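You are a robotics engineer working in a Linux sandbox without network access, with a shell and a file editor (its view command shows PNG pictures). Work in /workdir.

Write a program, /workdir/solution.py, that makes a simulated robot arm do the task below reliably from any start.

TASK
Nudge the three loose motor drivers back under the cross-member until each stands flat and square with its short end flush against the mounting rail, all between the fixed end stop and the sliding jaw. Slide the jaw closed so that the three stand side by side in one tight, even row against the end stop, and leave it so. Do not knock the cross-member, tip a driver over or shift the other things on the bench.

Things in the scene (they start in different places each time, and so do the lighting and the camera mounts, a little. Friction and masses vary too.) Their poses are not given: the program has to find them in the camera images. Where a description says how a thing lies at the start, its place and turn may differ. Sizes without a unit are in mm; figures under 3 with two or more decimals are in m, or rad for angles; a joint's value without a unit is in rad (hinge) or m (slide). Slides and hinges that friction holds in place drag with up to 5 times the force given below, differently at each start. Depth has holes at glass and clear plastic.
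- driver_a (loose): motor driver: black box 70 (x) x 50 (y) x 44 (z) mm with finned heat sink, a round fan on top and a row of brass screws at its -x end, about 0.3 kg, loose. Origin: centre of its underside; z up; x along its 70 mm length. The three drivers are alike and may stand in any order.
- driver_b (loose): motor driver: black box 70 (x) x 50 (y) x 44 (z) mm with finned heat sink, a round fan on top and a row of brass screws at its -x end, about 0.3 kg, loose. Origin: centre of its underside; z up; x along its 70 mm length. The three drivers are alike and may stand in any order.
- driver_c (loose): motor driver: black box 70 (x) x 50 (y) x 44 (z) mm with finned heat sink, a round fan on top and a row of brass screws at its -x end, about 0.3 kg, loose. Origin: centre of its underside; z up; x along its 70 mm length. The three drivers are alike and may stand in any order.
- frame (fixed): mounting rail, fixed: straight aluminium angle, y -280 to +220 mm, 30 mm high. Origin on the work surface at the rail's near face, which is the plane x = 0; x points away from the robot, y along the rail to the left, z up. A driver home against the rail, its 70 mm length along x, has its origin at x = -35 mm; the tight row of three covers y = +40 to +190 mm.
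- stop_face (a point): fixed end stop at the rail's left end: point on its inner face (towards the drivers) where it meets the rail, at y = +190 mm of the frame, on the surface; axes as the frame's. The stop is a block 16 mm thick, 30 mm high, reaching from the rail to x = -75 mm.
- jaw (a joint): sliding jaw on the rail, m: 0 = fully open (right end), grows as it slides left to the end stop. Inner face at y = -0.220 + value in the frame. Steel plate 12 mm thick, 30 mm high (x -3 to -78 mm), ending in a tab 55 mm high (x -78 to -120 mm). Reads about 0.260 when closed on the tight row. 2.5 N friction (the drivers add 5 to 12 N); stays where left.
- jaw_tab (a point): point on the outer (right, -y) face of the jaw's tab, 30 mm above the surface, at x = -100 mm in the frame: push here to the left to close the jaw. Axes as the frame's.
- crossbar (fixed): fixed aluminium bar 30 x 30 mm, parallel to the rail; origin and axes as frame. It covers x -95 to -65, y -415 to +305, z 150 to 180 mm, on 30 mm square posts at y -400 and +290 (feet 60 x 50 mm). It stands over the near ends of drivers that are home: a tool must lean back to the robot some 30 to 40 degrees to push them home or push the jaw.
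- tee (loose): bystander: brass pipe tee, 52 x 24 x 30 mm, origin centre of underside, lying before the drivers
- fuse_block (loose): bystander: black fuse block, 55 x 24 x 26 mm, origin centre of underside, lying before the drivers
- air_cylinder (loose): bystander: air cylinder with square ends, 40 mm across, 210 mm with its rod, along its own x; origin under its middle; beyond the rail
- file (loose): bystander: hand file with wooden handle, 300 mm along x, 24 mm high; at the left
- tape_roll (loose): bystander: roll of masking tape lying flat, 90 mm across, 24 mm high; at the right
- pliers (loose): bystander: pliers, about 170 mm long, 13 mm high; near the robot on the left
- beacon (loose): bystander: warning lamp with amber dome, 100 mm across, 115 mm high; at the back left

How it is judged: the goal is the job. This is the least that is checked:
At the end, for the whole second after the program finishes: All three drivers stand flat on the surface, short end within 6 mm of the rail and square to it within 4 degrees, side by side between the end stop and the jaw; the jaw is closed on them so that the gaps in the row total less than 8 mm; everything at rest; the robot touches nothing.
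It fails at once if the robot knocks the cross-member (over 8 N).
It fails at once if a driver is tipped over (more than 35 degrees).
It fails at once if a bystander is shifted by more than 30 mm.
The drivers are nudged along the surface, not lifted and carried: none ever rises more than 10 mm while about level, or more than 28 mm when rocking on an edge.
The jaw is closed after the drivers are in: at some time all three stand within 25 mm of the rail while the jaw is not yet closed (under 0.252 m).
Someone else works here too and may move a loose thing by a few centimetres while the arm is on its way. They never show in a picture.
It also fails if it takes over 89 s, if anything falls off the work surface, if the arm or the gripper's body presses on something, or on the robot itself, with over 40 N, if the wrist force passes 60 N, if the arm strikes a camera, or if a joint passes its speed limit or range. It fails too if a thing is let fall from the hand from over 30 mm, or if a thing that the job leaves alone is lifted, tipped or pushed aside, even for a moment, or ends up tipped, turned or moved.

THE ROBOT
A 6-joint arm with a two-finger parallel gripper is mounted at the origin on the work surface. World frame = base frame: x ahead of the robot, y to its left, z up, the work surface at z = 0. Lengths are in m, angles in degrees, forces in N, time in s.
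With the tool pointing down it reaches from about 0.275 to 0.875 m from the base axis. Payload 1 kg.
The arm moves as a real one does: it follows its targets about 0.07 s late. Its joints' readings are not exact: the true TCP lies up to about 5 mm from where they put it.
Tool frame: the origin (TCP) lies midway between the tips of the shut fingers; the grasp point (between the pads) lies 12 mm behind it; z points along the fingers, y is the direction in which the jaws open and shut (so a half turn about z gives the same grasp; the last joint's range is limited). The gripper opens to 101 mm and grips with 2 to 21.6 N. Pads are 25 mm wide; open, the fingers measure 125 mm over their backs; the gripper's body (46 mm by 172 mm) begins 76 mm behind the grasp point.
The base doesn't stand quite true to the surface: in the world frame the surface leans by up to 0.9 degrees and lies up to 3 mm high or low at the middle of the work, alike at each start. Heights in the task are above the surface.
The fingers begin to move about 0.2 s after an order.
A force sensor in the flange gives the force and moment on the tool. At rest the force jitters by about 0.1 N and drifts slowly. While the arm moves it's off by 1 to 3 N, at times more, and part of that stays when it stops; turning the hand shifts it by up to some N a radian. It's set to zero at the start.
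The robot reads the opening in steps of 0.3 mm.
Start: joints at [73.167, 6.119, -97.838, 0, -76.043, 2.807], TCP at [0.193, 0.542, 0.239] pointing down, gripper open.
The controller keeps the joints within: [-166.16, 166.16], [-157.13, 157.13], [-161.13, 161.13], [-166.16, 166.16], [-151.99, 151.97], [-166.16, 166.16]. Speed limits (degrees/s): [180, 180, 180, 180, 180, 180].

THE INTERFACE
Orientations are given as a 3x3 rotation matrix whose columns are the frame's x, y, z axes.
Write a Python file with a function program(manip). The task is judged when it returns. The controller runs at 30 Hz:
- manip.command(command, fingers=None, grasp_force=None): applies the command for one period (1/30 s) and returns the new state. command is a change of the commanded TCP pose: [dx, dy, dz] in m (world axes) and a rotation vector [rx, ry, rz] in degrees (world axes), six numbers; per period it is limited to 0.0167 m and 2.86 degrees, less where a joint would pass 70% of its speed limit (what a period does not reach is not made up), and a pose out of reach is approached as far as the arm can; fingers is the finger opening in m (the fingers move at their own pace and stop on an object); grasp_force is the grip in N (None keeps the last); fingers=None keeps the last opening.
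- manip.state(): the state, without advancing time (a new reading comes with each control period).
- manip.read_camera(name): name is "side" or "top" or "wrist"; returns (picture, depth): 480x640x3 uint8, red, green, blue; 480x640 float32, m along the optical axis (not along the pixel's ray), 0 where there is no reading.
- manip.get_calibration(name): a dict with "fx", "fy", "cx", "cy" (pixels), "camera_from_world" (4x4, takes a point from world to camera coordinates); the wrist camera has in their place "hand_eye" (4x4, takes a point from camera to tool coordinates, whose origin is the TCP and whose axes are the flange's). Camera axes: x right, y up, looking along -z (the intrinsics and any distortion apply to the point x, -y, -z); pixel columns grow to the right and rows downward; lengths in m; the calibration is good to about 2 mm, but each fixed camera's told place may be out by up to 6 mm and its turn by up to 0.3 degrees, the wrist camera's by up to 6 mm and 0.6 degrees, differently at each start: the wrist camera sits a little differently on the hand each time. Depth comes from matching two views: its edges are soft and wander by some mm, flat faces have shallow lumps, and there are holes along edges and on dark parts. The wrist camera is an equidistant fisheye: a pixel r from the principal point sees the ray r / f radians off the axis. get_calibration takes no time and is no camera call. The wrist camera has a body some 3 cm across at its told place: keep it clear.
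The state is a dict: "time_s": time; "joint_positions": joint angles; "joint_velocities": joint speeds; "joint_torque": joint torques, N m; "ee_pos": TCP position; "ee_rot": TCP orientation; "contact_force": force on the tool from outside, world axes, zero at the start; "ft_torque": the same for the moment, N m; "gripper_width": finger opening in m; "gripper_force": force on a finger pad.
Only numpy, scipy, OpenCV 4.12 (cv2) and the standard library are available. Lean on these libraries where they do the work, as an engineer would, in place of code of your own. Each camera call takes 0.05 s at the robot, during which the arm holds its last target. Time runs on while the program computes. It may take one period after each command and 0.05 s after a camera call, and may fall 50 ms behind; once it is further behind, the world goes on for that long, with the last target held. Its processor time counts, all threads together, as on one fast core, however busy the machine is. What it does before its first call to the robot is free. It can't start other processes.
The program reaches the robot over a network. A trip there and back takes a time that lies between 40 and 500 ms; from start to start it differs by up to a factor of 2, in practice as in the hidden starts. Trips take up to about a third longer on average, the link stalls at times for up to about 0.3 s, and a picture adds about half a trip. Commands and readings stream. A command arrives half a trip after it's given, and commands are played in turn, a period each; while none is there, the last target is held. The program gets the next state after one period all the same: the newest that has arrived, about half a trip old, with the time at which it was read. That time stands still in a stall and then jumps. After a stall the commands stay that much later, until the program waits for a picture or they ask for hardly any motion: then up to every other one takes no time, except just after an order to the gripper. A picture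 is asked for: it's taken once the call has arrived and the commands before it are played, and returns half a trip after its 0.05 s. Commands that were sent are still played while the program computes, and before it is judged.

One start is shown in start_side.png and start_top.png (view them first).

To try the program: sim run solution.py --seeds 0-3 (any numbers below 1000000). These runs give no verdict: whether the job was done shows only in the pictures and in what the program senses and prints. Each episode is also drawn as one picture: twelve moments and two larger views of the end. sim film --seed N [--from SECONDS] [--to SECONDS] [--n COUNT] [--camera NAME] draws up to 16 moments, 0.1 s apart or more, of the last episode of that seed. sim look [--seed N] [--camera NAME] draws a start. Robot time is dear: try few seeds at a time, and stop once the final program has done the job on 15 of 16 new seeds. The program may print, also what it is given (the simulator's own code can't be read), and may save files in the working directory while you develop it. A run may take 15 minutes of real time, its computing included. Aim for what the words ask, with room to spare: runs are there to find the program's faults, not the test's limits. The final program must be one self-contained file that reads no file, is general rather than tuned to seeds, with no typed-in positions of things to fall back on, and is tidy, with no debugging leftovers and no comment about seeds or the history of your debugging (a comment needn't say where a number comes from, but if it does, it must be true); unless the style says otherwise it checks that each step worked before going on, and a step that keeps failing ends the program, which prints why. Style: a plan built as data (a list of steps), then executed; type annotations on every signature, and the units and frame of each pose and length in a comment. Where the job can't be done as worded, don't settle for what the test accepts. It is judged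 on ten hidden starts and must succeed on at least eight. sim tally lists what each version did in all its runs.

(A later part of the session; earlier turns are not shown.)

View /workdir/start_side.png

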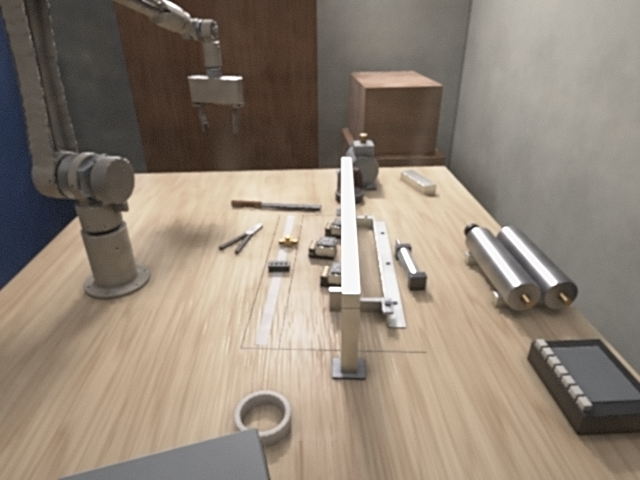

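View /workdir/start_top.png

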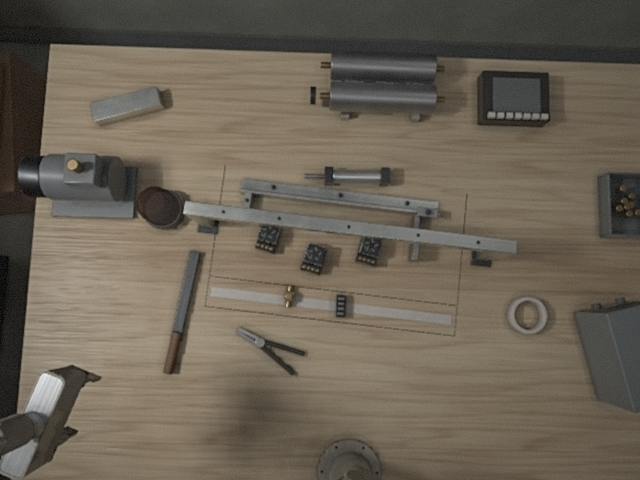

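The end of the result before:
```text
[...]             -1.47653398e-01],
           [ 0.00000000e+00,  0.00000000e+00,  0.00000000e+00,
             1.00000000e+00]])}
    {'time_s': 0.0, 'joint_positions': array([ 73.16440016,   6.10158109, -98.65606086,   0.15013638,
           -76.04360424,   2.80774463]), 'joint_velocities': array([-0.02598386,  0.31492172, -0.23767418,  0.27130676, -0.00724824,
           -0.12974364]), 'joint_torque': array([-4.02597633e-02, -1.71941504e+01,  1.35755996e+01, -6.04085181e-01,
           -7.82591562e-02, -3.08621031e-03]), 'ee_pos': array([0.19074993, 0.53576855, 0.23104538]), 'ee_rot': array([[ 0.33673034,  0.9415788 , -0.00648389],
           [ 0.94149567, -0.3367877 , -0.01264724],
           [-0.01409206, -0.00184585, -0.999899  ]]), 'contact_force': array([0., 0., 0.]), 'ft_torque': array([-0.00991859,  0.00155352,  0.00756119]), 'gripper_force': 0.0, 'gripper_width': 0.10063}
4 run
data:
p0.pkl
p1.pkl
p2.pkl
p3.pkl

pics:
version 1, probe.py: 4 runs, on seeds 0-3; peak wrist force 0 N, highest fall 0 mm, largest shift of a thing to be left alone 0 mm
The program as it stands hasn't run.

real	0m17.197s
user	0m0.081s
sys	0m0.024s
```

```bash
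cd /workdir; cat > viz.py <<'E'
import numpy as np, cv2, pickle
def cloud(depth,cal):
    v,u=np.mgrid[:480,:640]
    x=(u-cal['cx'])/cal['fx']; y=(v-cal['cy'])/cal['fy']
    P=np.stack([x*depth,-y*depth,-depth],-1)
    T=np.linalg.inv(cal['camera_from_world'])
    return P@T[:3,:3].T+T[:3,3]
def cm(z,lo,hi,ok):
    im=cv2.applyColorMap(np.clip((z-lo)/(hi-lo)*255,0,255).astype(np.uint8),cv2.COLORMAP_TURBO); im[~ok]=0; return im
if __name__=='__main__':
    rows=[]
    for k in range(4):
        d=pickle.load(open(f'data/p{k}.pkl','rb'))
        im,dep=d['top'][0]; P=cloud(dep,d['top_cal'])
        s=np.s_[140:350,160:540]
        a=cv2.resize(im[s][...,::-1],None,fx=2.2,fy=2.2,interpolation=cv2.INTER_CUBIC)
        b=cv2.resize(cm(P[...,2],-.015,.07,dep>0)[s],None,fx=2.2,fy=2.2,interpolation=cv2.INTER_NEAREST)
        rows.append(np.hstack([a,b]))
    cv2.imwrite('v.png',np.vstack(rows))
E
python3 viz.py
```

View /workdir/v.png

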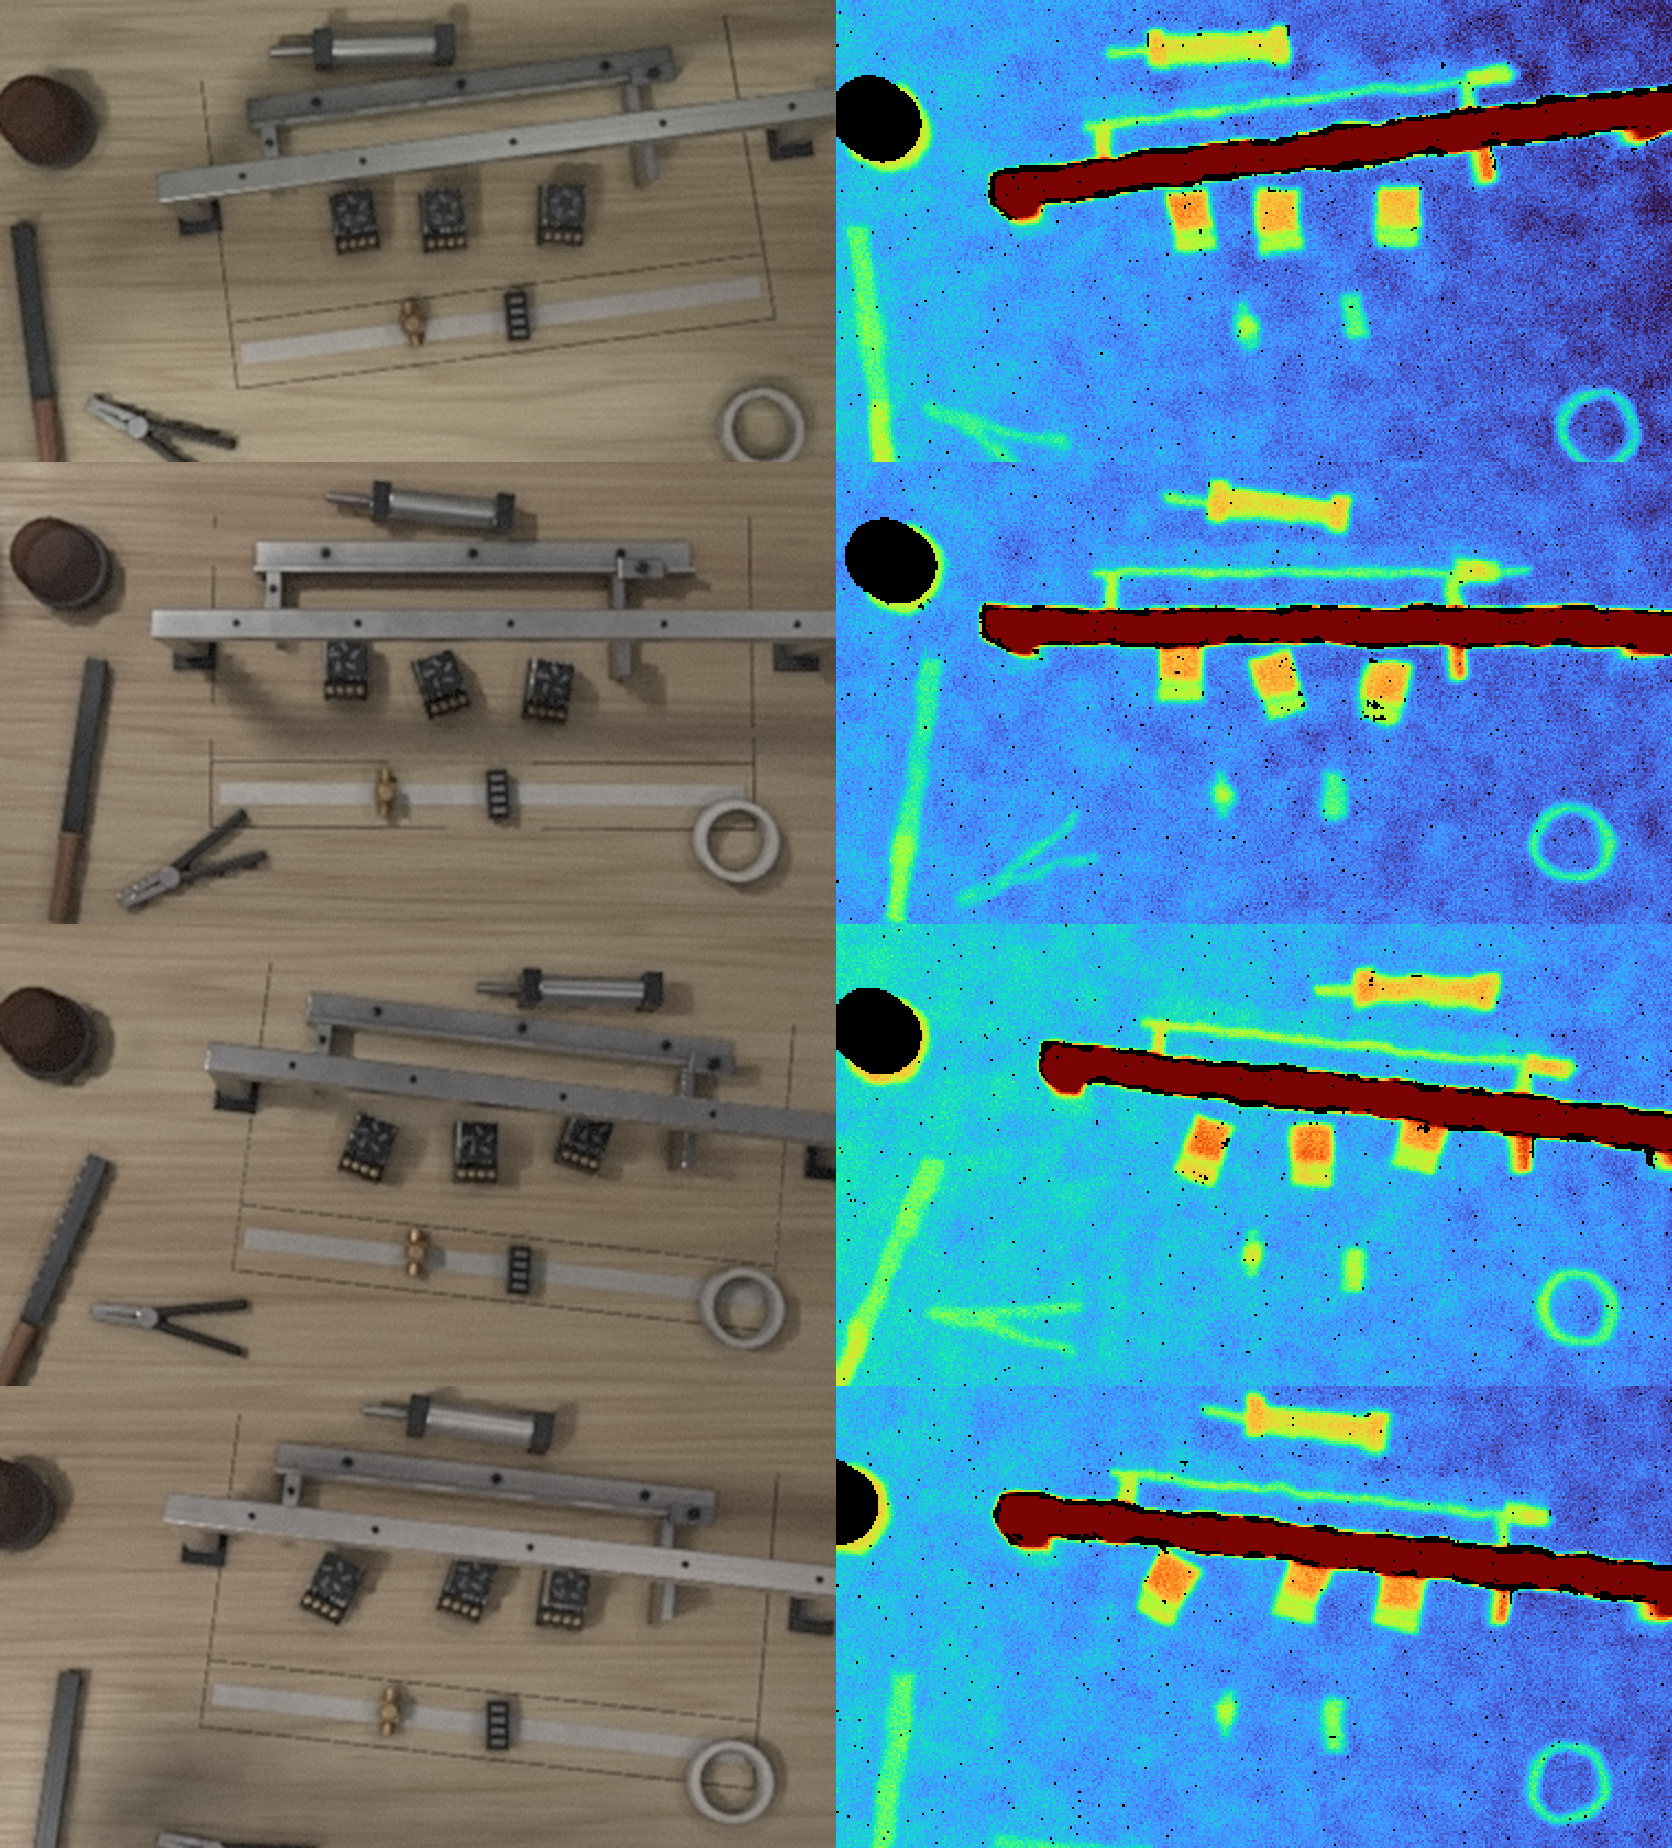

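```bash
cd /workdir; cat > a1.py <<'E'
from viz import *
rows=[];hm=[]
for k in range(4):
    d=pickle.load(open(f'data/p{k}.pkl','rb'))
    im,dep=d['top'][0]; P=cloud(dep,d['top_cal'])[dep>0]
    R=P[(P[:,0]>.25)&(P[:,0]<.85)&(abs(P[:,1])<.5)]
    m=abs(R[:,2])<.02
    for t in (.01,.006,.005,.005):
        A=np.c_[R[:,:2],np.ones(len(R))]; c=np.linalg.lstsq(A[m],R[m,2],rcond=None)[0]; h=R[:,2]-A@c; m=abs(h)<t
    print('plane',np.degrees(c[:2]),c@[.55,0,1],h[m].std())
    B=R[(abs(h-.18)<.012)&(R[:,0]>.4)]
    vx,vy,x0,y0=cv2.fitLine(B[:,:2].astype(np.float32),cv2.DIST_HUBER,0,.001,.001).ravel()
    ey=np.array([vx,vy])*np.sign(vy); ex=np.array([ey[1],-ey[0]])
    s=B[:,:2]@ey; t=B[:,:2]@ex
    print(np.degrees(np.arctan2(ex[1],ex[0])), np.percentile(s,[.1,99.9]),np.ptp(np.percentile(s,[.1,99.9])),np.percentile(t,[2,50,98]),np.median(h[(abs(h-.18)<.012)]))
    o=ex*(np.median(t)+.08)+ey*(np.percentile(s,[.1,99.9]).mean()+.055); print('origin',o)
    X=(R[:,:2]-o)@ex;Y=(R[:,:2]-o)@ey
    img=np.zeros((450,800,3),np.uint8)
    col=cv2.applyColorMap(np.clip(h/.07*255,0,255).astype(np.uint8)[:,None],cv2.COLORMAP_TURBO)[:,0]
    for i in np.argsort(h):
        if h[i]<.1: cv2.circle(img,(int(350-Y[i]*1000),int(80-X[i]*1000)),1,col[i].tolist(),-1)
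    for x in range(-350,60,50): cv2.line(img,(0,80-x),(800,80-x),(90,90,90))
    for y in (190,40,-220,0): cv2.line(img,(350-y,0),(350-y,450),(90,90,90))
    hm.append(img)
cv2.imwrite('v.png',np.vstack([np.hstack(hm[:2]),np.hstack(hm[2:])]))
a,b=d['side'][0]; c,e=d['wrist'][0]
cv2.imwrite('w.png',np.vstack([np.hstack([a[...,::-1],cm(cloud(b,d['side_cal'])[...,2],-.01,.07,b>0)]),np.hstack([c[...,::-1],cm(e,0,.5,e>0)])]))
E
python3 a1.py
```

View /workdir/v.png

View /workdir/w.png

```text
plane [-0.13058956  0.98986663] -0.001455024546394074 0.0023366717294613314
6.177903 [-0.49110858  0.21919405] 0.7103026210985318 [0.57030607 0.58163321 0.59547499] 0.1789903132083927
origin [ 0.66650309 -0.00928482]
plane [-0.04438724  0.50856289] -0.0010834539629763589 0.002340282809755027
1.1575506 [-0.4262806   0.29242699] 0.7187075867928581 [0.5549321  0.56690787 0.58044043] 0.17942982605076424
origin [0.64701679 0.00114426]
plane [0.11539454 0.72607037] 0.0053960749717330316 0.002326077640818201
-5.6726537 [-0.42940466  0.28473374] 0.7141384020009247 [0.57170901 0.5834239  0.5976228 ] 0.17896938490594974
origin [ 0.65846152 -0.08282658]
plane [-0.06939493  0.78524466] 0.0010250298148615556 0.002302008406698709
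-6.7087317 [-0.3870687   0.32889641] 0.7159651161821945 [0.57329629 0.58522456 0.59906718] 0.17867429413060387
origin [ 0.66369698 -0.05197651]
```

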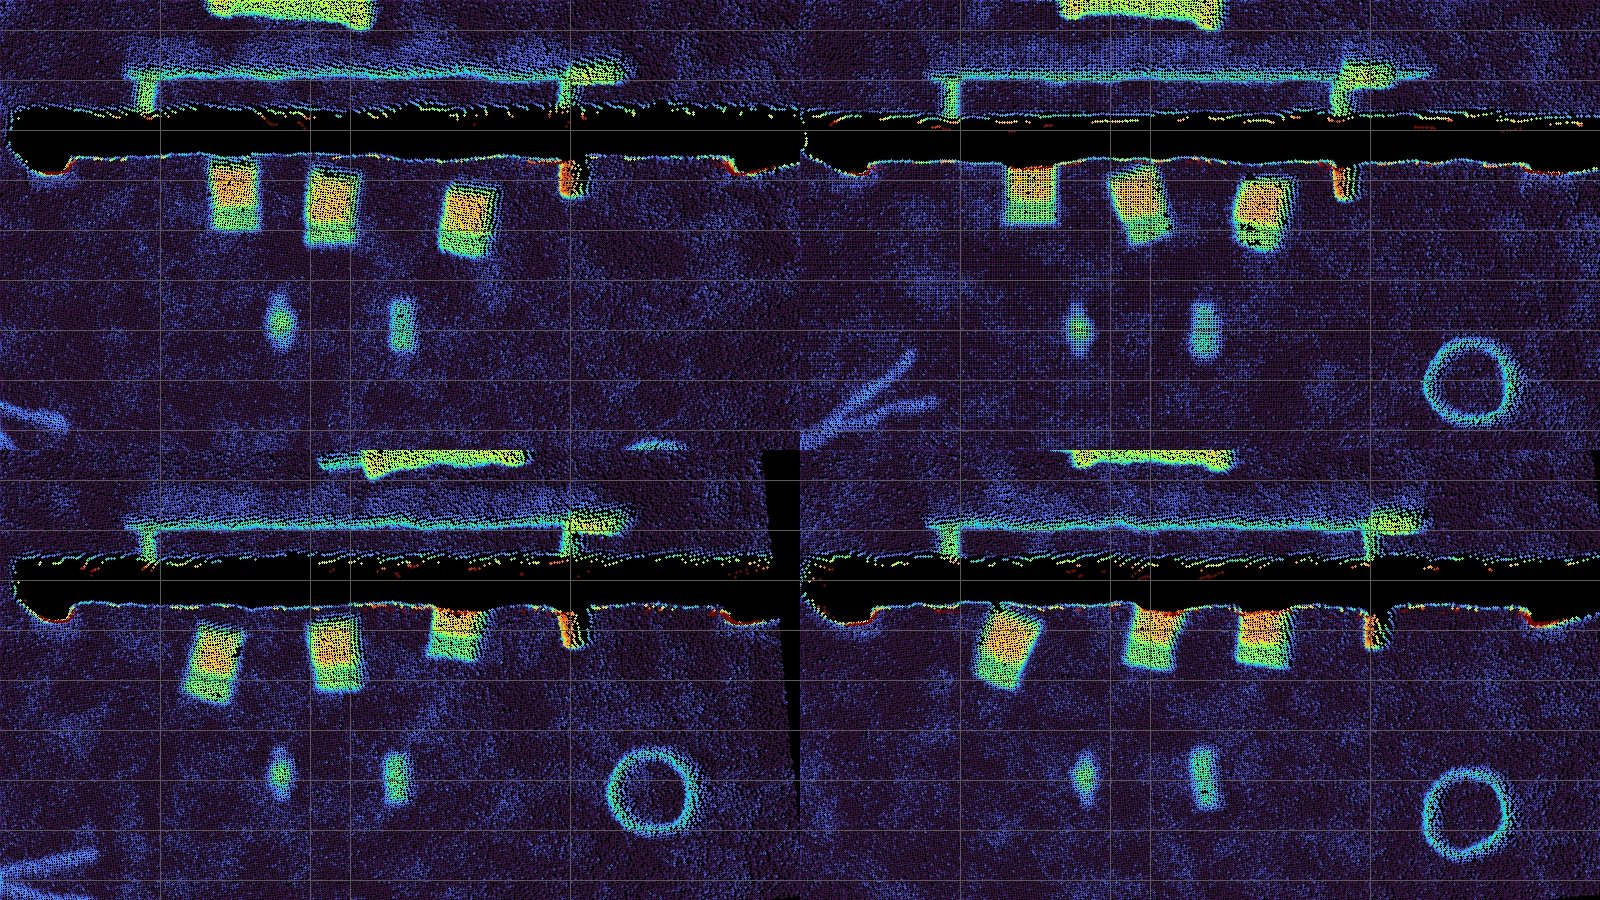

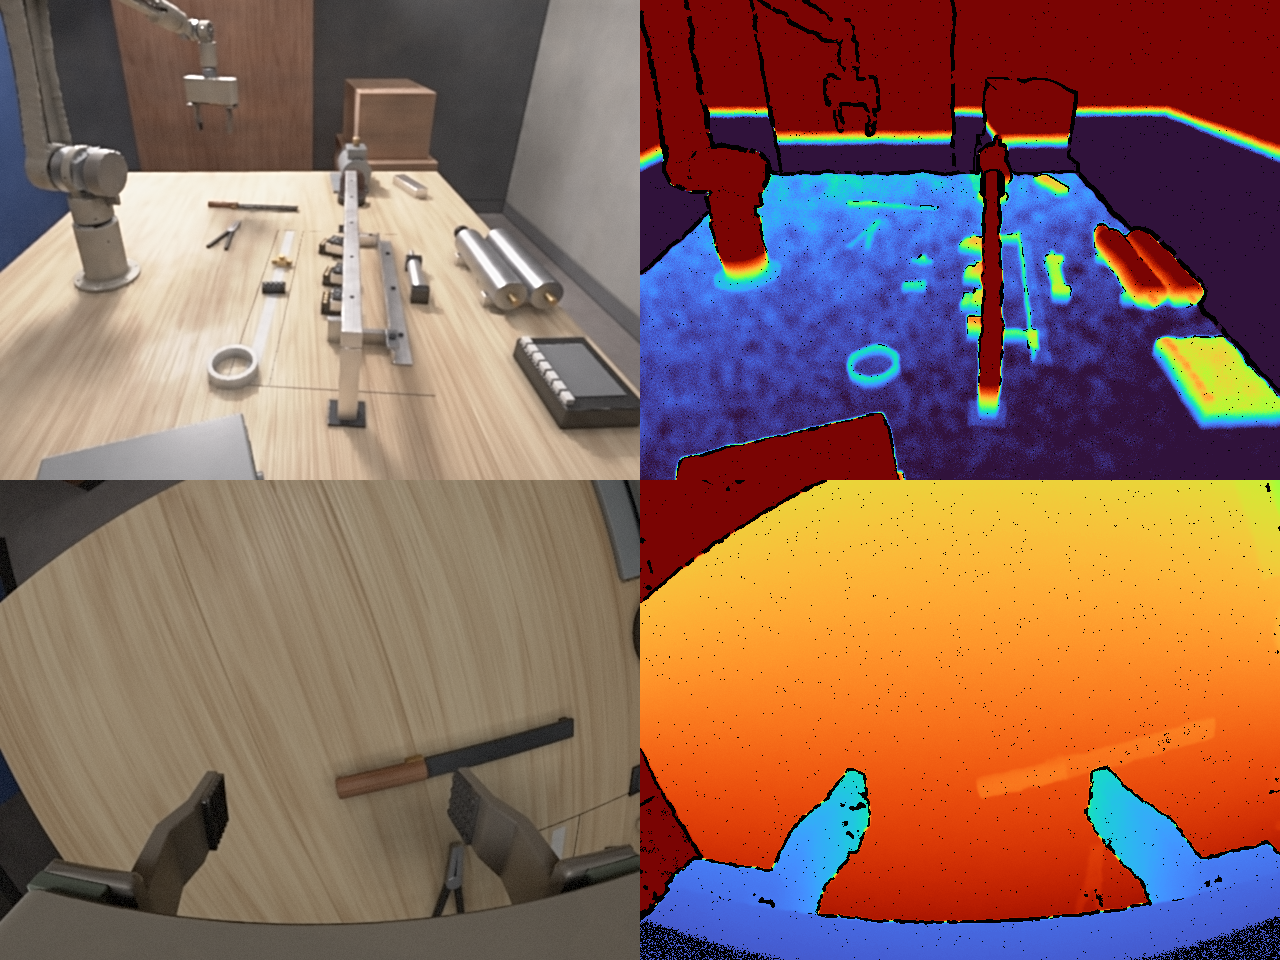

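```bash
cd /workdir; cat > probe2.py <<'E'
import numpy as np, pickle
def program(manip):
    log=[];pics=[]
    def go(d,n,f=None):
        w=np.sin(np.linspace(0,np.pi,n+2)[1:-1])**2; w/=w.sum()
        for k in w: log.append((np.array(d)*k,manip.command(np.array(d)*k,fingers=f)))
        for k in range(15): log.append((np.zeros(6),manip.command(np.zeros(6))))
    go([0,0,0,0,0,0],10,0.022)
    go([0.1,-0.1,0.05,0,0,30],40)
    pics.append((manip.read_camera('wrist'),manip.state()))
    go([0.1,-0.1,0.0,0,-25,-60],50)
    go([0.0,-0.15,-0.05,20,25,-20],50,0.0)
    pics.append((manip.read_camera('wrist'),manip.state()))
    go([0.0,0,0.1,-20,-10,0],50)
    pickle.dump((log,pics,manip.get_calibration('wrist')),open('data/kin.pkl','wb'))
E
sim run probe2.py --seeds 0
cat > fitk.py <<'E'
import numpy as np,pickle,cv2
from scipy.spatial.transform import Rotation as Ro
from scipy.optimize import least_squares
log,pics,cal=pickle.load(open('data/kin.pkl','rb'))
S=[s for _,s in log][::3]
q=np.radians([s['joint_positions'] for s in S]);p=np.array([s['ee_pos'] for s in S]);R=np.array([s['ee_rot'] for s in S])
print(np.degrees(q.min(0)),np.degrees(q.max(0)))
import itertools
def rots(q,sg):
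    Rs=[];M=Ro.identity(len(q))
    for i,a in enumerate('zyyzyz'):
        M=M*Ro.from_euler(a,sg[i]*q[:,i:i+1]);Rs.append(M.as_matrix())
    return Rs
best=[]
for sg in itertools.product([1,-1],repeat=6):
    E=rots(q,sg)[-1].transpose(0,2,1)@R
    best.append((E.std(0).sum(),sg,E.mean(0)))
best.sort(key=lambda x:x[0]);print(best[0],best[1][:2])
Rs=rots(q,best[0][1])
A=np.concatenate([np.tile(np.eye(3),(len(q),1,1))]+Rs,2).reshape(-1,21)
x=np.linalg.lstsq(A,p.ravel(),rcond=1e-4)[0];print(x.reshape(7,3).round(4),np.abs(A@x-p.ravel()).max())
cum=np.cumsum([c for c,_ in log],0)
for i in (24,79,144,209,274): print(log[i][1]['time_s'],(log[i][1]['ee_pos']-cum[i,:3]).round(4),log[i][1]['contact_force'].round(2),log[i][1]['joint_positions'].round(1),log[i][1]['gripper_width'])
from viz import cm
cv2.imwrite('w.png',np.vstack([np.hstack([c[...,::-1],cm(e,0.05,.2,e>0)]) for (c,e),_ in pics]))
E
python3 fitk.py
```

View /workdir/w.png

```text
seed 0: ran (10.9 s)
  peaks (forces smoothed over 0.04 s; joint_speed as a share of its limit): {'wrist_N': 1.13, 'joint_speed': 0.43}
seed 0 drawn, picture: /workdir/pics/film_5_0.png
1 run
[  24.5010455   -12.86914723 -114.10338196  -24.48128316  -91.37005612
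  -40.90827448] [ 73.17073604   6.12084493 -98.44231192   7.54546052 -76.04372752
  23.48155464]
(np.float64(1.6540304236702906e-15), (1, 1, -1, 1, -1, 1), array([[-1.00000000e+00, -7.91581123e-17, -3.90041594e-17],
       [ 6.73724345e-17, -1.00000000e+00,  1.24411810e-17],
       [-3.95397176e-17,  1.43424101e-17,  1.00000000e+00]])) (np.float64(0.37310307484270755), (1, -1, 1, -1, 1, 1))
[[-0.     -0.      0.1327]
 [ 0.      0.0042  0.1327]
 [-0.      0.0042  0.4095]
 [ 0.      0.0042  0.2734]
 [-0.     -0.0204  0.2734]
 [ 0.     -0.0204  0.1511]
 [ 0.      0.      0.1511]] 1.1657341758564144e-15
0.7917 [0.1906 0.5355 0.2307] [-0.05  0.07 -0.4 ] [ 73.2   6.1 -98.7   0.2 -76.1   2.8] 0.029494999999999997
2.6167 [0.193  0.5412 0.2382] [-4.61 -0.19 -0.46] [  59.5   -1.6 -100.4    0.   -81.2  -40.9] 0.021861
4.975 [0.1932 0.5417 0.2386] [ 3.71 -2.01  0.26] [  57.3   -5.8 -108.9  -24.5  -77.1   23.5] 0.021861
7.1417 [0.1933 0.5416 0.2386] [ 5.55 -3.89 -0.24] [  24.5  -10.9 -114.1    7.5  -80.     3.8] 0.000347
9.45 [0.1933 0.5415 0.2384] [ 5.82 -4.68 -0.8 ] [  39.1  -12.5 -107.2  -13.8  -91.4   20.9] 0.000347
```

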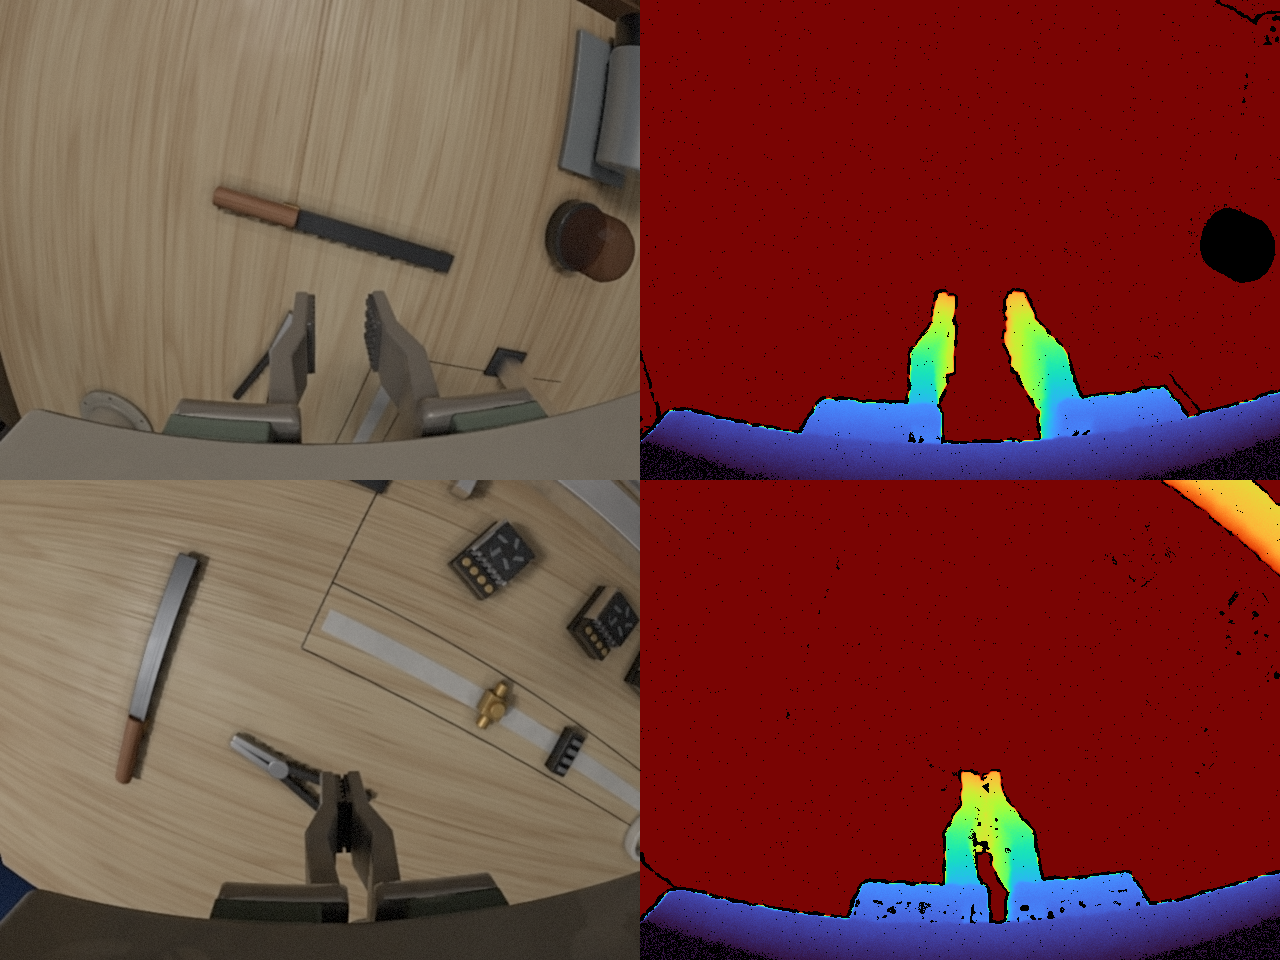

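```bash
cd /workdir; cat > kin.py <<'E'
import numpy as np
from scipy.spatial.transform import Rotation as Ro
from scipy.optimize import least_squares
OFF=[[0,.0126,.2654],[0,0,.4095],[0,0,.5468],[0,-.0408,0],[0,0,.3022],[0,0,0]]
def fk(q,pts=False):
    M=np.eye(3);p=np.zeros(3);L=[]
    for a,s,x,o in zip('zyyzyz',(1,1,-1,1,-1,1),q,OFF):
        M=M@Ro.from_euler(a,s*x,degrees=True).as_matrix();p=p+M@o;L.append(p)
    return L if pts else (p,M@np.diag([-1,-1,1]))
def ik(p,R,q0):
    def f(q):
        a,b=fk(q);return np.r_[a-p,.3*Ro.from_matrix(b@R.T).as_rotvec()]
    r=least_squares(f,q0);return r.x,np.abs(r.fun).max()
def tool(yaw,t):
    t=np.radians(t);return Ro.from_euler('z',yaw,degrees=True).as_matrix()@np.array([[np.cos(t),0,np.sin(t)],[0,-1,0],[np.sin(t),0,-np.cos(t)]])
if __name__=='__main__':
  np.set_printoptions(suppress=True,precision=1,linewidth=200)
  print(fk([73.167, 6.119, -97.838, 0, -76.043, 2.807]))
  for t in (35,45,50,55):
   for yaw,o in ((7,(.667,0)),(-7,(.66,-.08))):
    Rz=Ro.from_euler('z',yaw,degrees=True).as_matrix()
    for x,y,z in ((-.18,.15,.015),(-.07,.15,.015),(-.18,0,.1),(-.07,0,.015),(-.18,-.13,.015),(-.1,-.26,.03)):
        p=Rz@[x,y,z]+[*o,0]
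        q,e=ik(p,tool(yaw,t),[np.degrees(np.arctan2(p[1],p[0])),20,-135,0,25,0])
        print(t,yaw,(x,y,z),q,round(e,4))
E
python3 kin.py
python3 - <<'E'
import pickle,numpy as np,cv2
log,pics,cal=pickle.load(open('/workdir/data/kin.pkl','rb'))
out=[]
for (im,d),s in pics+[(pickle.load(open('/workdir/data/p0.pkl','rb'))['wrist'][0],None)]:
    v,u=np.mgrid[:480,:640];x=(u-cal['cx'])/cal['fx'];y=(v-cal['cy'])/cal['fy'];r=np.hypot(x,y);k=np.tan(r)/r
    P=np.stack([x*k*d,-y*k*d,-d],-1)[(d>0)&(d<.2)];T=cal['hand_eye'];P=(P@T[:3,:3].T+T[:3,3])*1000
    img=np.full((560,1100,3),255,np.uint8)
    for p in P[P[:,2]>-110]:
        cv2.circle(img,(int(400+p[1]*5),int(30-p[2]*5)),0,(0,0,0));cv2.circle(img,(int(900+p[0]*5),int(30-p[2]*5)),0,(0,0,0))
    for g in range(0,1100,50): cv2.line(img,(g,0),(g,560),(255,200,200) if g not in(400,900) else (0,0,255));cv2.line(img,(0,30+g),(1100,30+g),(255,200,200))
    out.append(img)
cv2.imwrite('/workdir/w.png',np.vstack(out))
E
```

View /workdir/w.png

```text
(array([0.2, 0.5, 0.2]), array([[ 0.3,  0.9, -0. ],
       [ 0.9, -0.3, -0. ],
       [-0. ,  0. , -1. ]]))
35 7 (-0.18, 0.15, 0.015) [  20.3   -6.7 -149.   -65.4   -8.4   76.2] 0.0
35 7 (-0.07, 0.15, 0.015) [  17.5    8.2 -133.6  -58.7   -7.    67.1] 0.0
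35 7 (-0.18, 0, 0.1) [  -2.9  -19.5 -142.2   14.4  -23.4  -21.4] 0.0
35 7 (-0.07, 0, 0.015) [  -0.8    8.6 -127.7   26.5  -10.   -32.6] 0.0
35 7 (-0.18, -0.13, 0.015) [ -25.6    1.8 -133.6   53.2  -22.7  -78.5] 0.0
35 7 (-0.1, -0.26, 0.03) [ -38.1   17.1 -120.3 -122.3   28.7   86.3] 0.0
35 -7 (-0.18, 0.15, 0.015) [  18.9   -2.1 -144.9  -71.3  -15.4   92.4] 0.0
35 -7 (-0.07, 0.15, 0.015) [  13.2   11.  -130.5  -65.9  -12.5   82.2] 0.0
35 -7 (-0.18, 0, 0.1) [  -1.7  -21.  -144.9   -8.3  -21.4   12.1] 0.0
35 -7 (-0.07, 0, 0.015) [  -3.4    8.  -131.9  -21.7   -5.6   24.5] 0.0
35 -7 (-0.18, -0.13, 0.015) [ -26.8   -3.4 -139.1   46.2  -15.6  -61.6] 0.0
35 -7 (-0.1, -0.26, 0.03) [ -44.5   11.6 -127.4 -119.1   23.5   89.2] 0.0
45 7 (-0.18, 0.15, 0.015) [  21.8   -6.3 -146.4   68.7   11.2  -57.7] 0.0
45 7 (-0.07, 0.15, 0.015) [  18.3    8.5 -131.5   61.3    9.1  -52.9] 0.0
45 7 (-0.18, 0, 0.1) [ -15.5  -22.9 -153.8 -111.7   16.9   96.3] 0.0
45 7 (-0.07, 0, 0.015) [  -1.8    8.8 -137.1  -30.6   12.3   23.8] 0.0
45 7 (-0.18, -0.13, 0.015) [ -31.8    3.1 -145.4  -77.2   27.    46. ] 0.0
45 7 (-0.1, -0.26, 0.03) [ -39.2   17.8 -125.1  -94.1   30.8   58.3] 0.0
45 -7 (-0.18, 0.15, 0.015) [  20.5   -1.2 -141.4   84.8   19.1  -64.4] 0.0
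45 -7 (-0.07, 0.15, 0.015) [  13.6   11.3 -127.5   82.5   14.5  -67.4] 0.0
45 -7 (-0.18, 0, 0.1) [  -1.8  -24.7 -153.   -28.3   -7.7   31.7] 0.0
45 -7 (-0.07, 0, 0.015) [  -3.     8.2 -134.2   21.1    7.8  -18.1] 0.0
45 -7 (-0.18, -0.13, 0.015) [ -30.8   -2.6 -150.7  -58.4   19.6   39.5] 0.0
45 -7 (-0.1, -0.26, 0.03) [ -44.5   12.2 -132.4  -83.7   25.6   54.6] 0.0
50 7 (-0.18, 0.15, 0.015) [  25.6   -4.3 -149.2   47.6   19.4  -33.7] 0.0
50 7 (-0.07, 0.15, 0.015) [  20.8    9.8 -134.7   38.3   17.2  -28. ] 0.0
50 7 (-0.18, 0, 0.1) [ -12.6  -23.1 -156.7  -82.8   15.    69.7] 0.0
50 7 (-0.07, 0, 0.015) [  -1.7   10.1 -138.5  -20.5   19.4   13.8] 0.0
50 7 (-0.18, -0.13, 0.015) [ -32.4    5.1 -146.7  -66.    32.2   34.4] 0.0
50 7 (-0.1, -0.26, 0.03) [ -39.8   18.9 -126.7  -82.9   34.3   47. ] 0.0
50 -7 (-0.18, 0.15, 0.015) [  24.2    0.8 -143.4   68.7   25.2  -45.4] 0.0
50 -7 (-0.07, 0.15, 0.015) [  16.6   12.6 -129.9   61.5   20.4  -44.3] 0.0
50 -7 (-0.18, 0, 0.1) [  -7.8  -26.5 -157.7  -74.9    0.9   74.4] 0.0046
50 -7 (-0.07, 0, 0.015) [  -2.5    9.4 -137.    12.    16.7   -8.7] 0.0
50 -7 (-0.18, -0.13, 0.015) [ -30.7   -0.6 -151.9  -45.2   25.7   26.4] 0.0
50 -7 (-0.1, -0.26, 0.03) [ -44.7   13.4 -134.   -70.8   29.8   41.7] 0.0
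55 7 (-0.18, 0.15, 0.015) [  27.9   -1.  -151.1   37.8   28.5  -21.9] 0.0
55 7 (-0.07, 0.15, 0.015) [  22.    11.8 -136.9   29.3   25.7  -18. ] 0.0
55 7 (-0.18, 0, 0.1) [  -9.5  -22.3 -158.4  -54.2   16.7   43.3] 0.0
55 7 (-0.07, 0, 0.015) [  -2.    12.1 -139.8  -16.    27.6    9.1] 0.0
55 7 (-0.18, -0.13, 0.015) [ -33.4    7.9 -147.5  -58.3   38.6   25.6] 0.0
55 7 (-0.1, -0.26, 0.03) [ -40.5   20.6 -127.8  -74.2   38.9   38. ] 0.0
55 -7 (-0.18, 0.15, 0.015) [  27.2    3.8 -144.9   58.6   32.7  -32.7] 0.0
55 -7 (-0.07, 0.15, 0.015) [  18.6   14.6 -132.    49.7   27.7  -30.9] 0.0
55 -7 (-0.18, 0, 0.1) [  -2.8  -25.  -153.5   44.8    4.9  -42.3] 0.0
55 -7 (-0.07, 0, 0.015) [  -2.3   11.5 -138.9    9.    25.5   -5.4] 0.0
55 -7 (-0.18, -0.13, 0.015) [ -31.3    2.5 -152.8  -37.6   33.6   18.2] 0.0
55 -7 (-0.1, -0.26, 0.03) [ -45.3   15.2 -135.1  -61.6   35.2   32.1] 0.0
```

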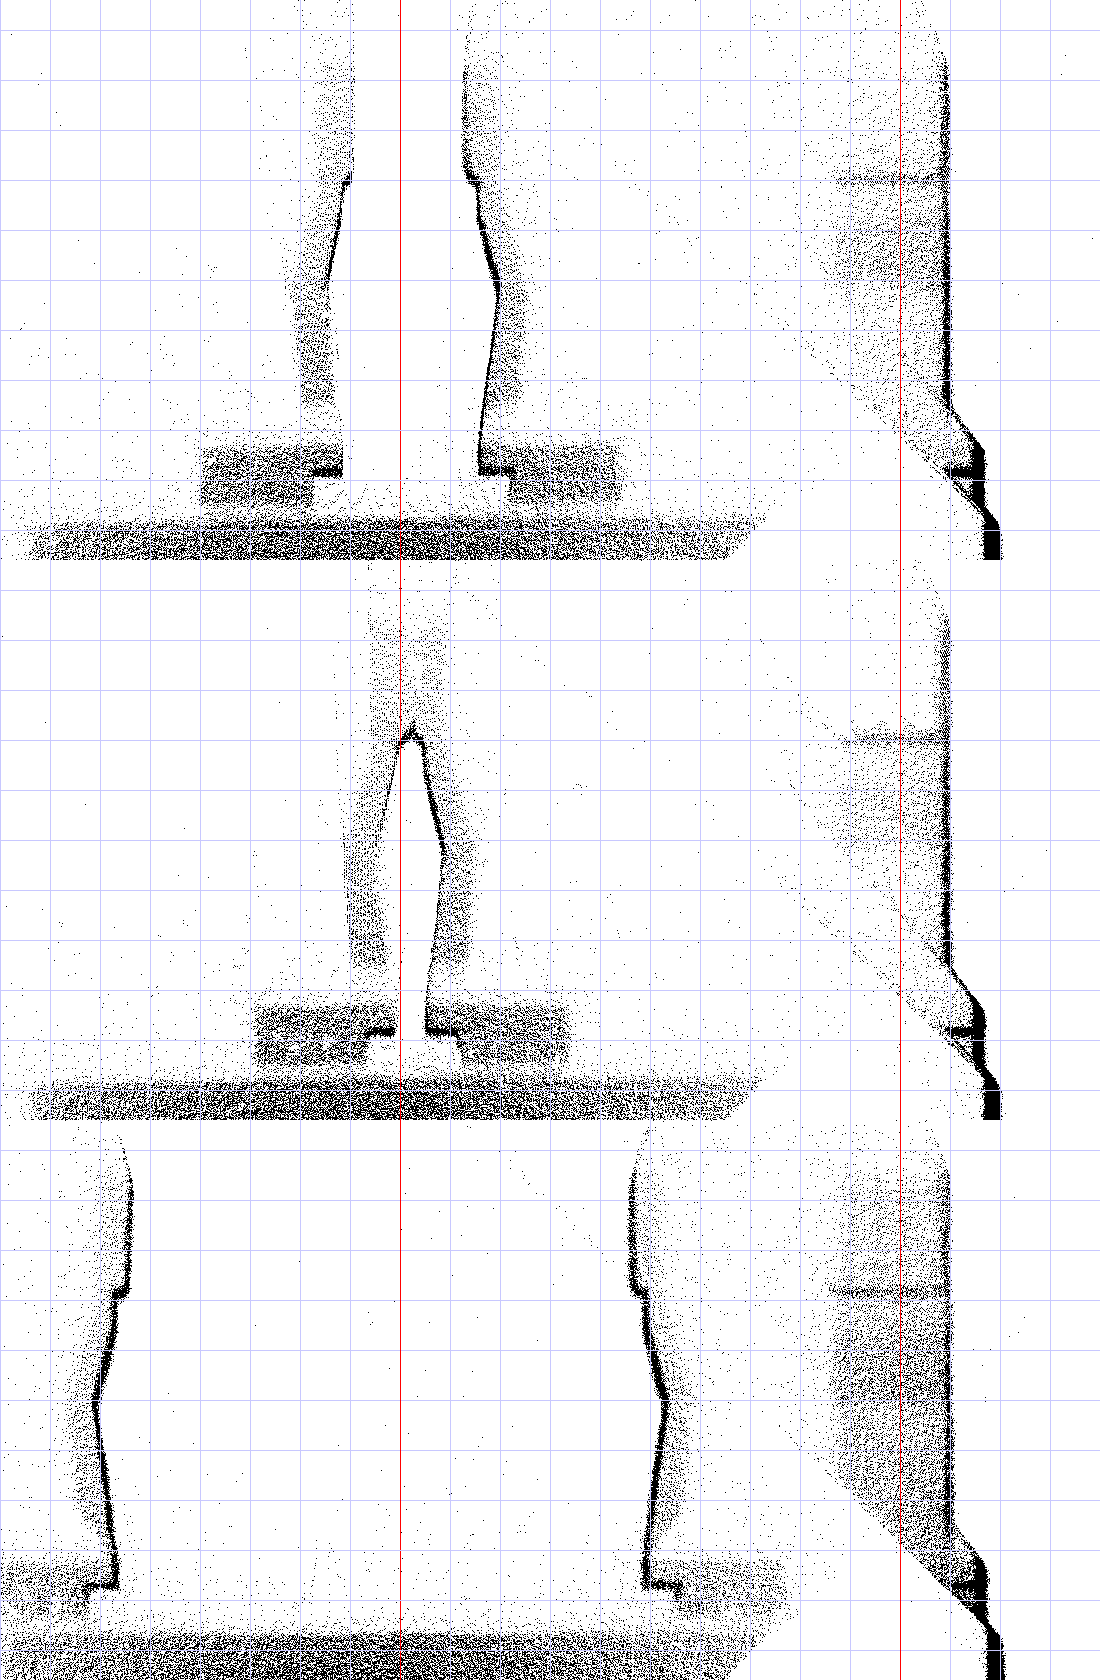

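```bash
cd /workdir; cat > a2.py <<'E'
from kin import *
np.set_printoptions(suppress=True,precision=1,linewidth=200)
def jac(q):
    p,R=fk(q);J=[]
    for i in range(6):
        d=np.array(q,float);d[i]+=.01;a,b=fk(d);J.append(np.r_[a-p,Ro.from_matrix(b@R.T).as_rotvec()]/.01)
    return np.array(J).T
for t in (50,55,60):
  for z in (.016,.066):
    for xw in (.44,.47,.50,.53,.57):
      row=[]
      for yaw in (-8,8):
        q=[30,0,-145,40,30,-30];w=0;j3=0;j5=99;em=0
        for y in np.arange(.16,-.3,-.02):
            q,e=ik(np.array([xw,y,z]),tool(yaw,t),q);em=max(em,e)
            w=max(w,np.abs(np.linalg.inv(jac(q))[:,:3]).max()/1000);j3=min(j3,q[2]);j5=min(j5,q[4])
        row+=[w,j3,j5,em*1000]
      print(t,z,xw,np.array(row))
E
python3 a2.py
```

```text
50 0.016 0.44 [   0.7 -158.6   15.2    0.     0.7 -161.2   15.2    0. ]
50 0.016 0.47 [   0.6 -154.1   16.7    0.     0.6 -156.6   16.8    0. ]
50 0.016 0.5 [   0.5 -149.7   17.3    0.     0.5 -152.2   17.4    0. ]
50 0.016 0.53 [   0.5 -145.5   17.4    0.     0.5 -148.    17.4    0. ]
50 0.016 0.57 [   0.4 -139.9   16.9    0.     0.4 -142.5   16.8    0. ]
50 0.066 0.44 [9769.5 -161.4   -1.7    4.3 3594.5 -157.7  -46.2    3.6]
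50 0.066 0.47 [   3.4 -156.1    2.8    0.     2.9 -159.     3.1    0. ]
50 0.066 0.5 [   1.5 -151.2    5.9    0.     1.3 -154.3    6.     0. ]
50 0.066 0.53 [   1.1 -146.7    7.3    0.     1.  -149.8    7.3    0. ]
50 0.066 0.57 [   0.9 -140.9    8.1    0.     0.8 -144.     8.1    0. ]
55 0.016 0.44 [   0.5 -159.9   25.8    0.     0.5 -162.    25.8    0. ]
55 0.016 0.47 [   0.4 -155.5   26.8    0.     0.5 -157.5   26.8    0. ]
55 0.016 0.5 [   0.4 -151.3   27.     0.     0.4 -153.3   27.     0. ]
55 0.016 0.53 [   0.4 -147.1   26.7    0.     0.4 -149.1   26.7    0. ]
55 0.016 0.57 [   0.3 -141.6   25.9    0.     0.3 -143.7   25.7    0. ]
55 0.066 0.44 [   1.2 -162.3    9.4    0.     1.3 -165.4    9.3    0. ]
55 0.066 0.47 [   0.8 -157.3   13.3    0.     0.9 -160.1   13.3    0. ]
55 0.066 0.5 [   0.6 -152.7   15.4    0.     0.7 -155.4   15.5    0. ]
55 0.066 0.53 [   0.5 -148.3   16.6    0.     0.6 -151.    16.6    0. ]
55 0.066 0.57 [   0.5 -142.6   17.1    0.     0.5 -145.3   17.1    0. ]
60 0.016 0.44 [   0.4 -160.6   37.4    0.     0.5 -162.2   37.5    0. ]
60 0.016 0.47 [   0.4 -156.3   37.6    0.     0.4 -158.    37.6    0. ]
60 0.016 0.5 [   0.3 -152.2   37.3    0.     0.3 -153.9   37.1    0. ]
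60 0.016 0.53 [   0.3 -148.2   36.5    0.     0.3 -149.8   36.3    0. ]
60 0.016 0.57 [   0.3 -142.8   35.2    0.     0.3 -144.5   34.8    0. ]
60 0.066 0.44 [   0.7 -163.6   20.     0.     0.8 -166.1   19.9    0. ]
60 0.066 0.47 [   0.6 -158.7   23.5    0.     0.6 -161.    23.5    0. ]
60 0.066 0.5 [   0.5 -154.2   25.3    0.     0.5 -156.4   25.3    0. ]
60 0.066 0.53 [   0.4 -149.9   26.1    0.     0.4 -152.    26.1    0. ]
60 0.066 0.57 [   0.3 -144.3   26.3    0.     0.4 -146.4   26.2    0. ]
```

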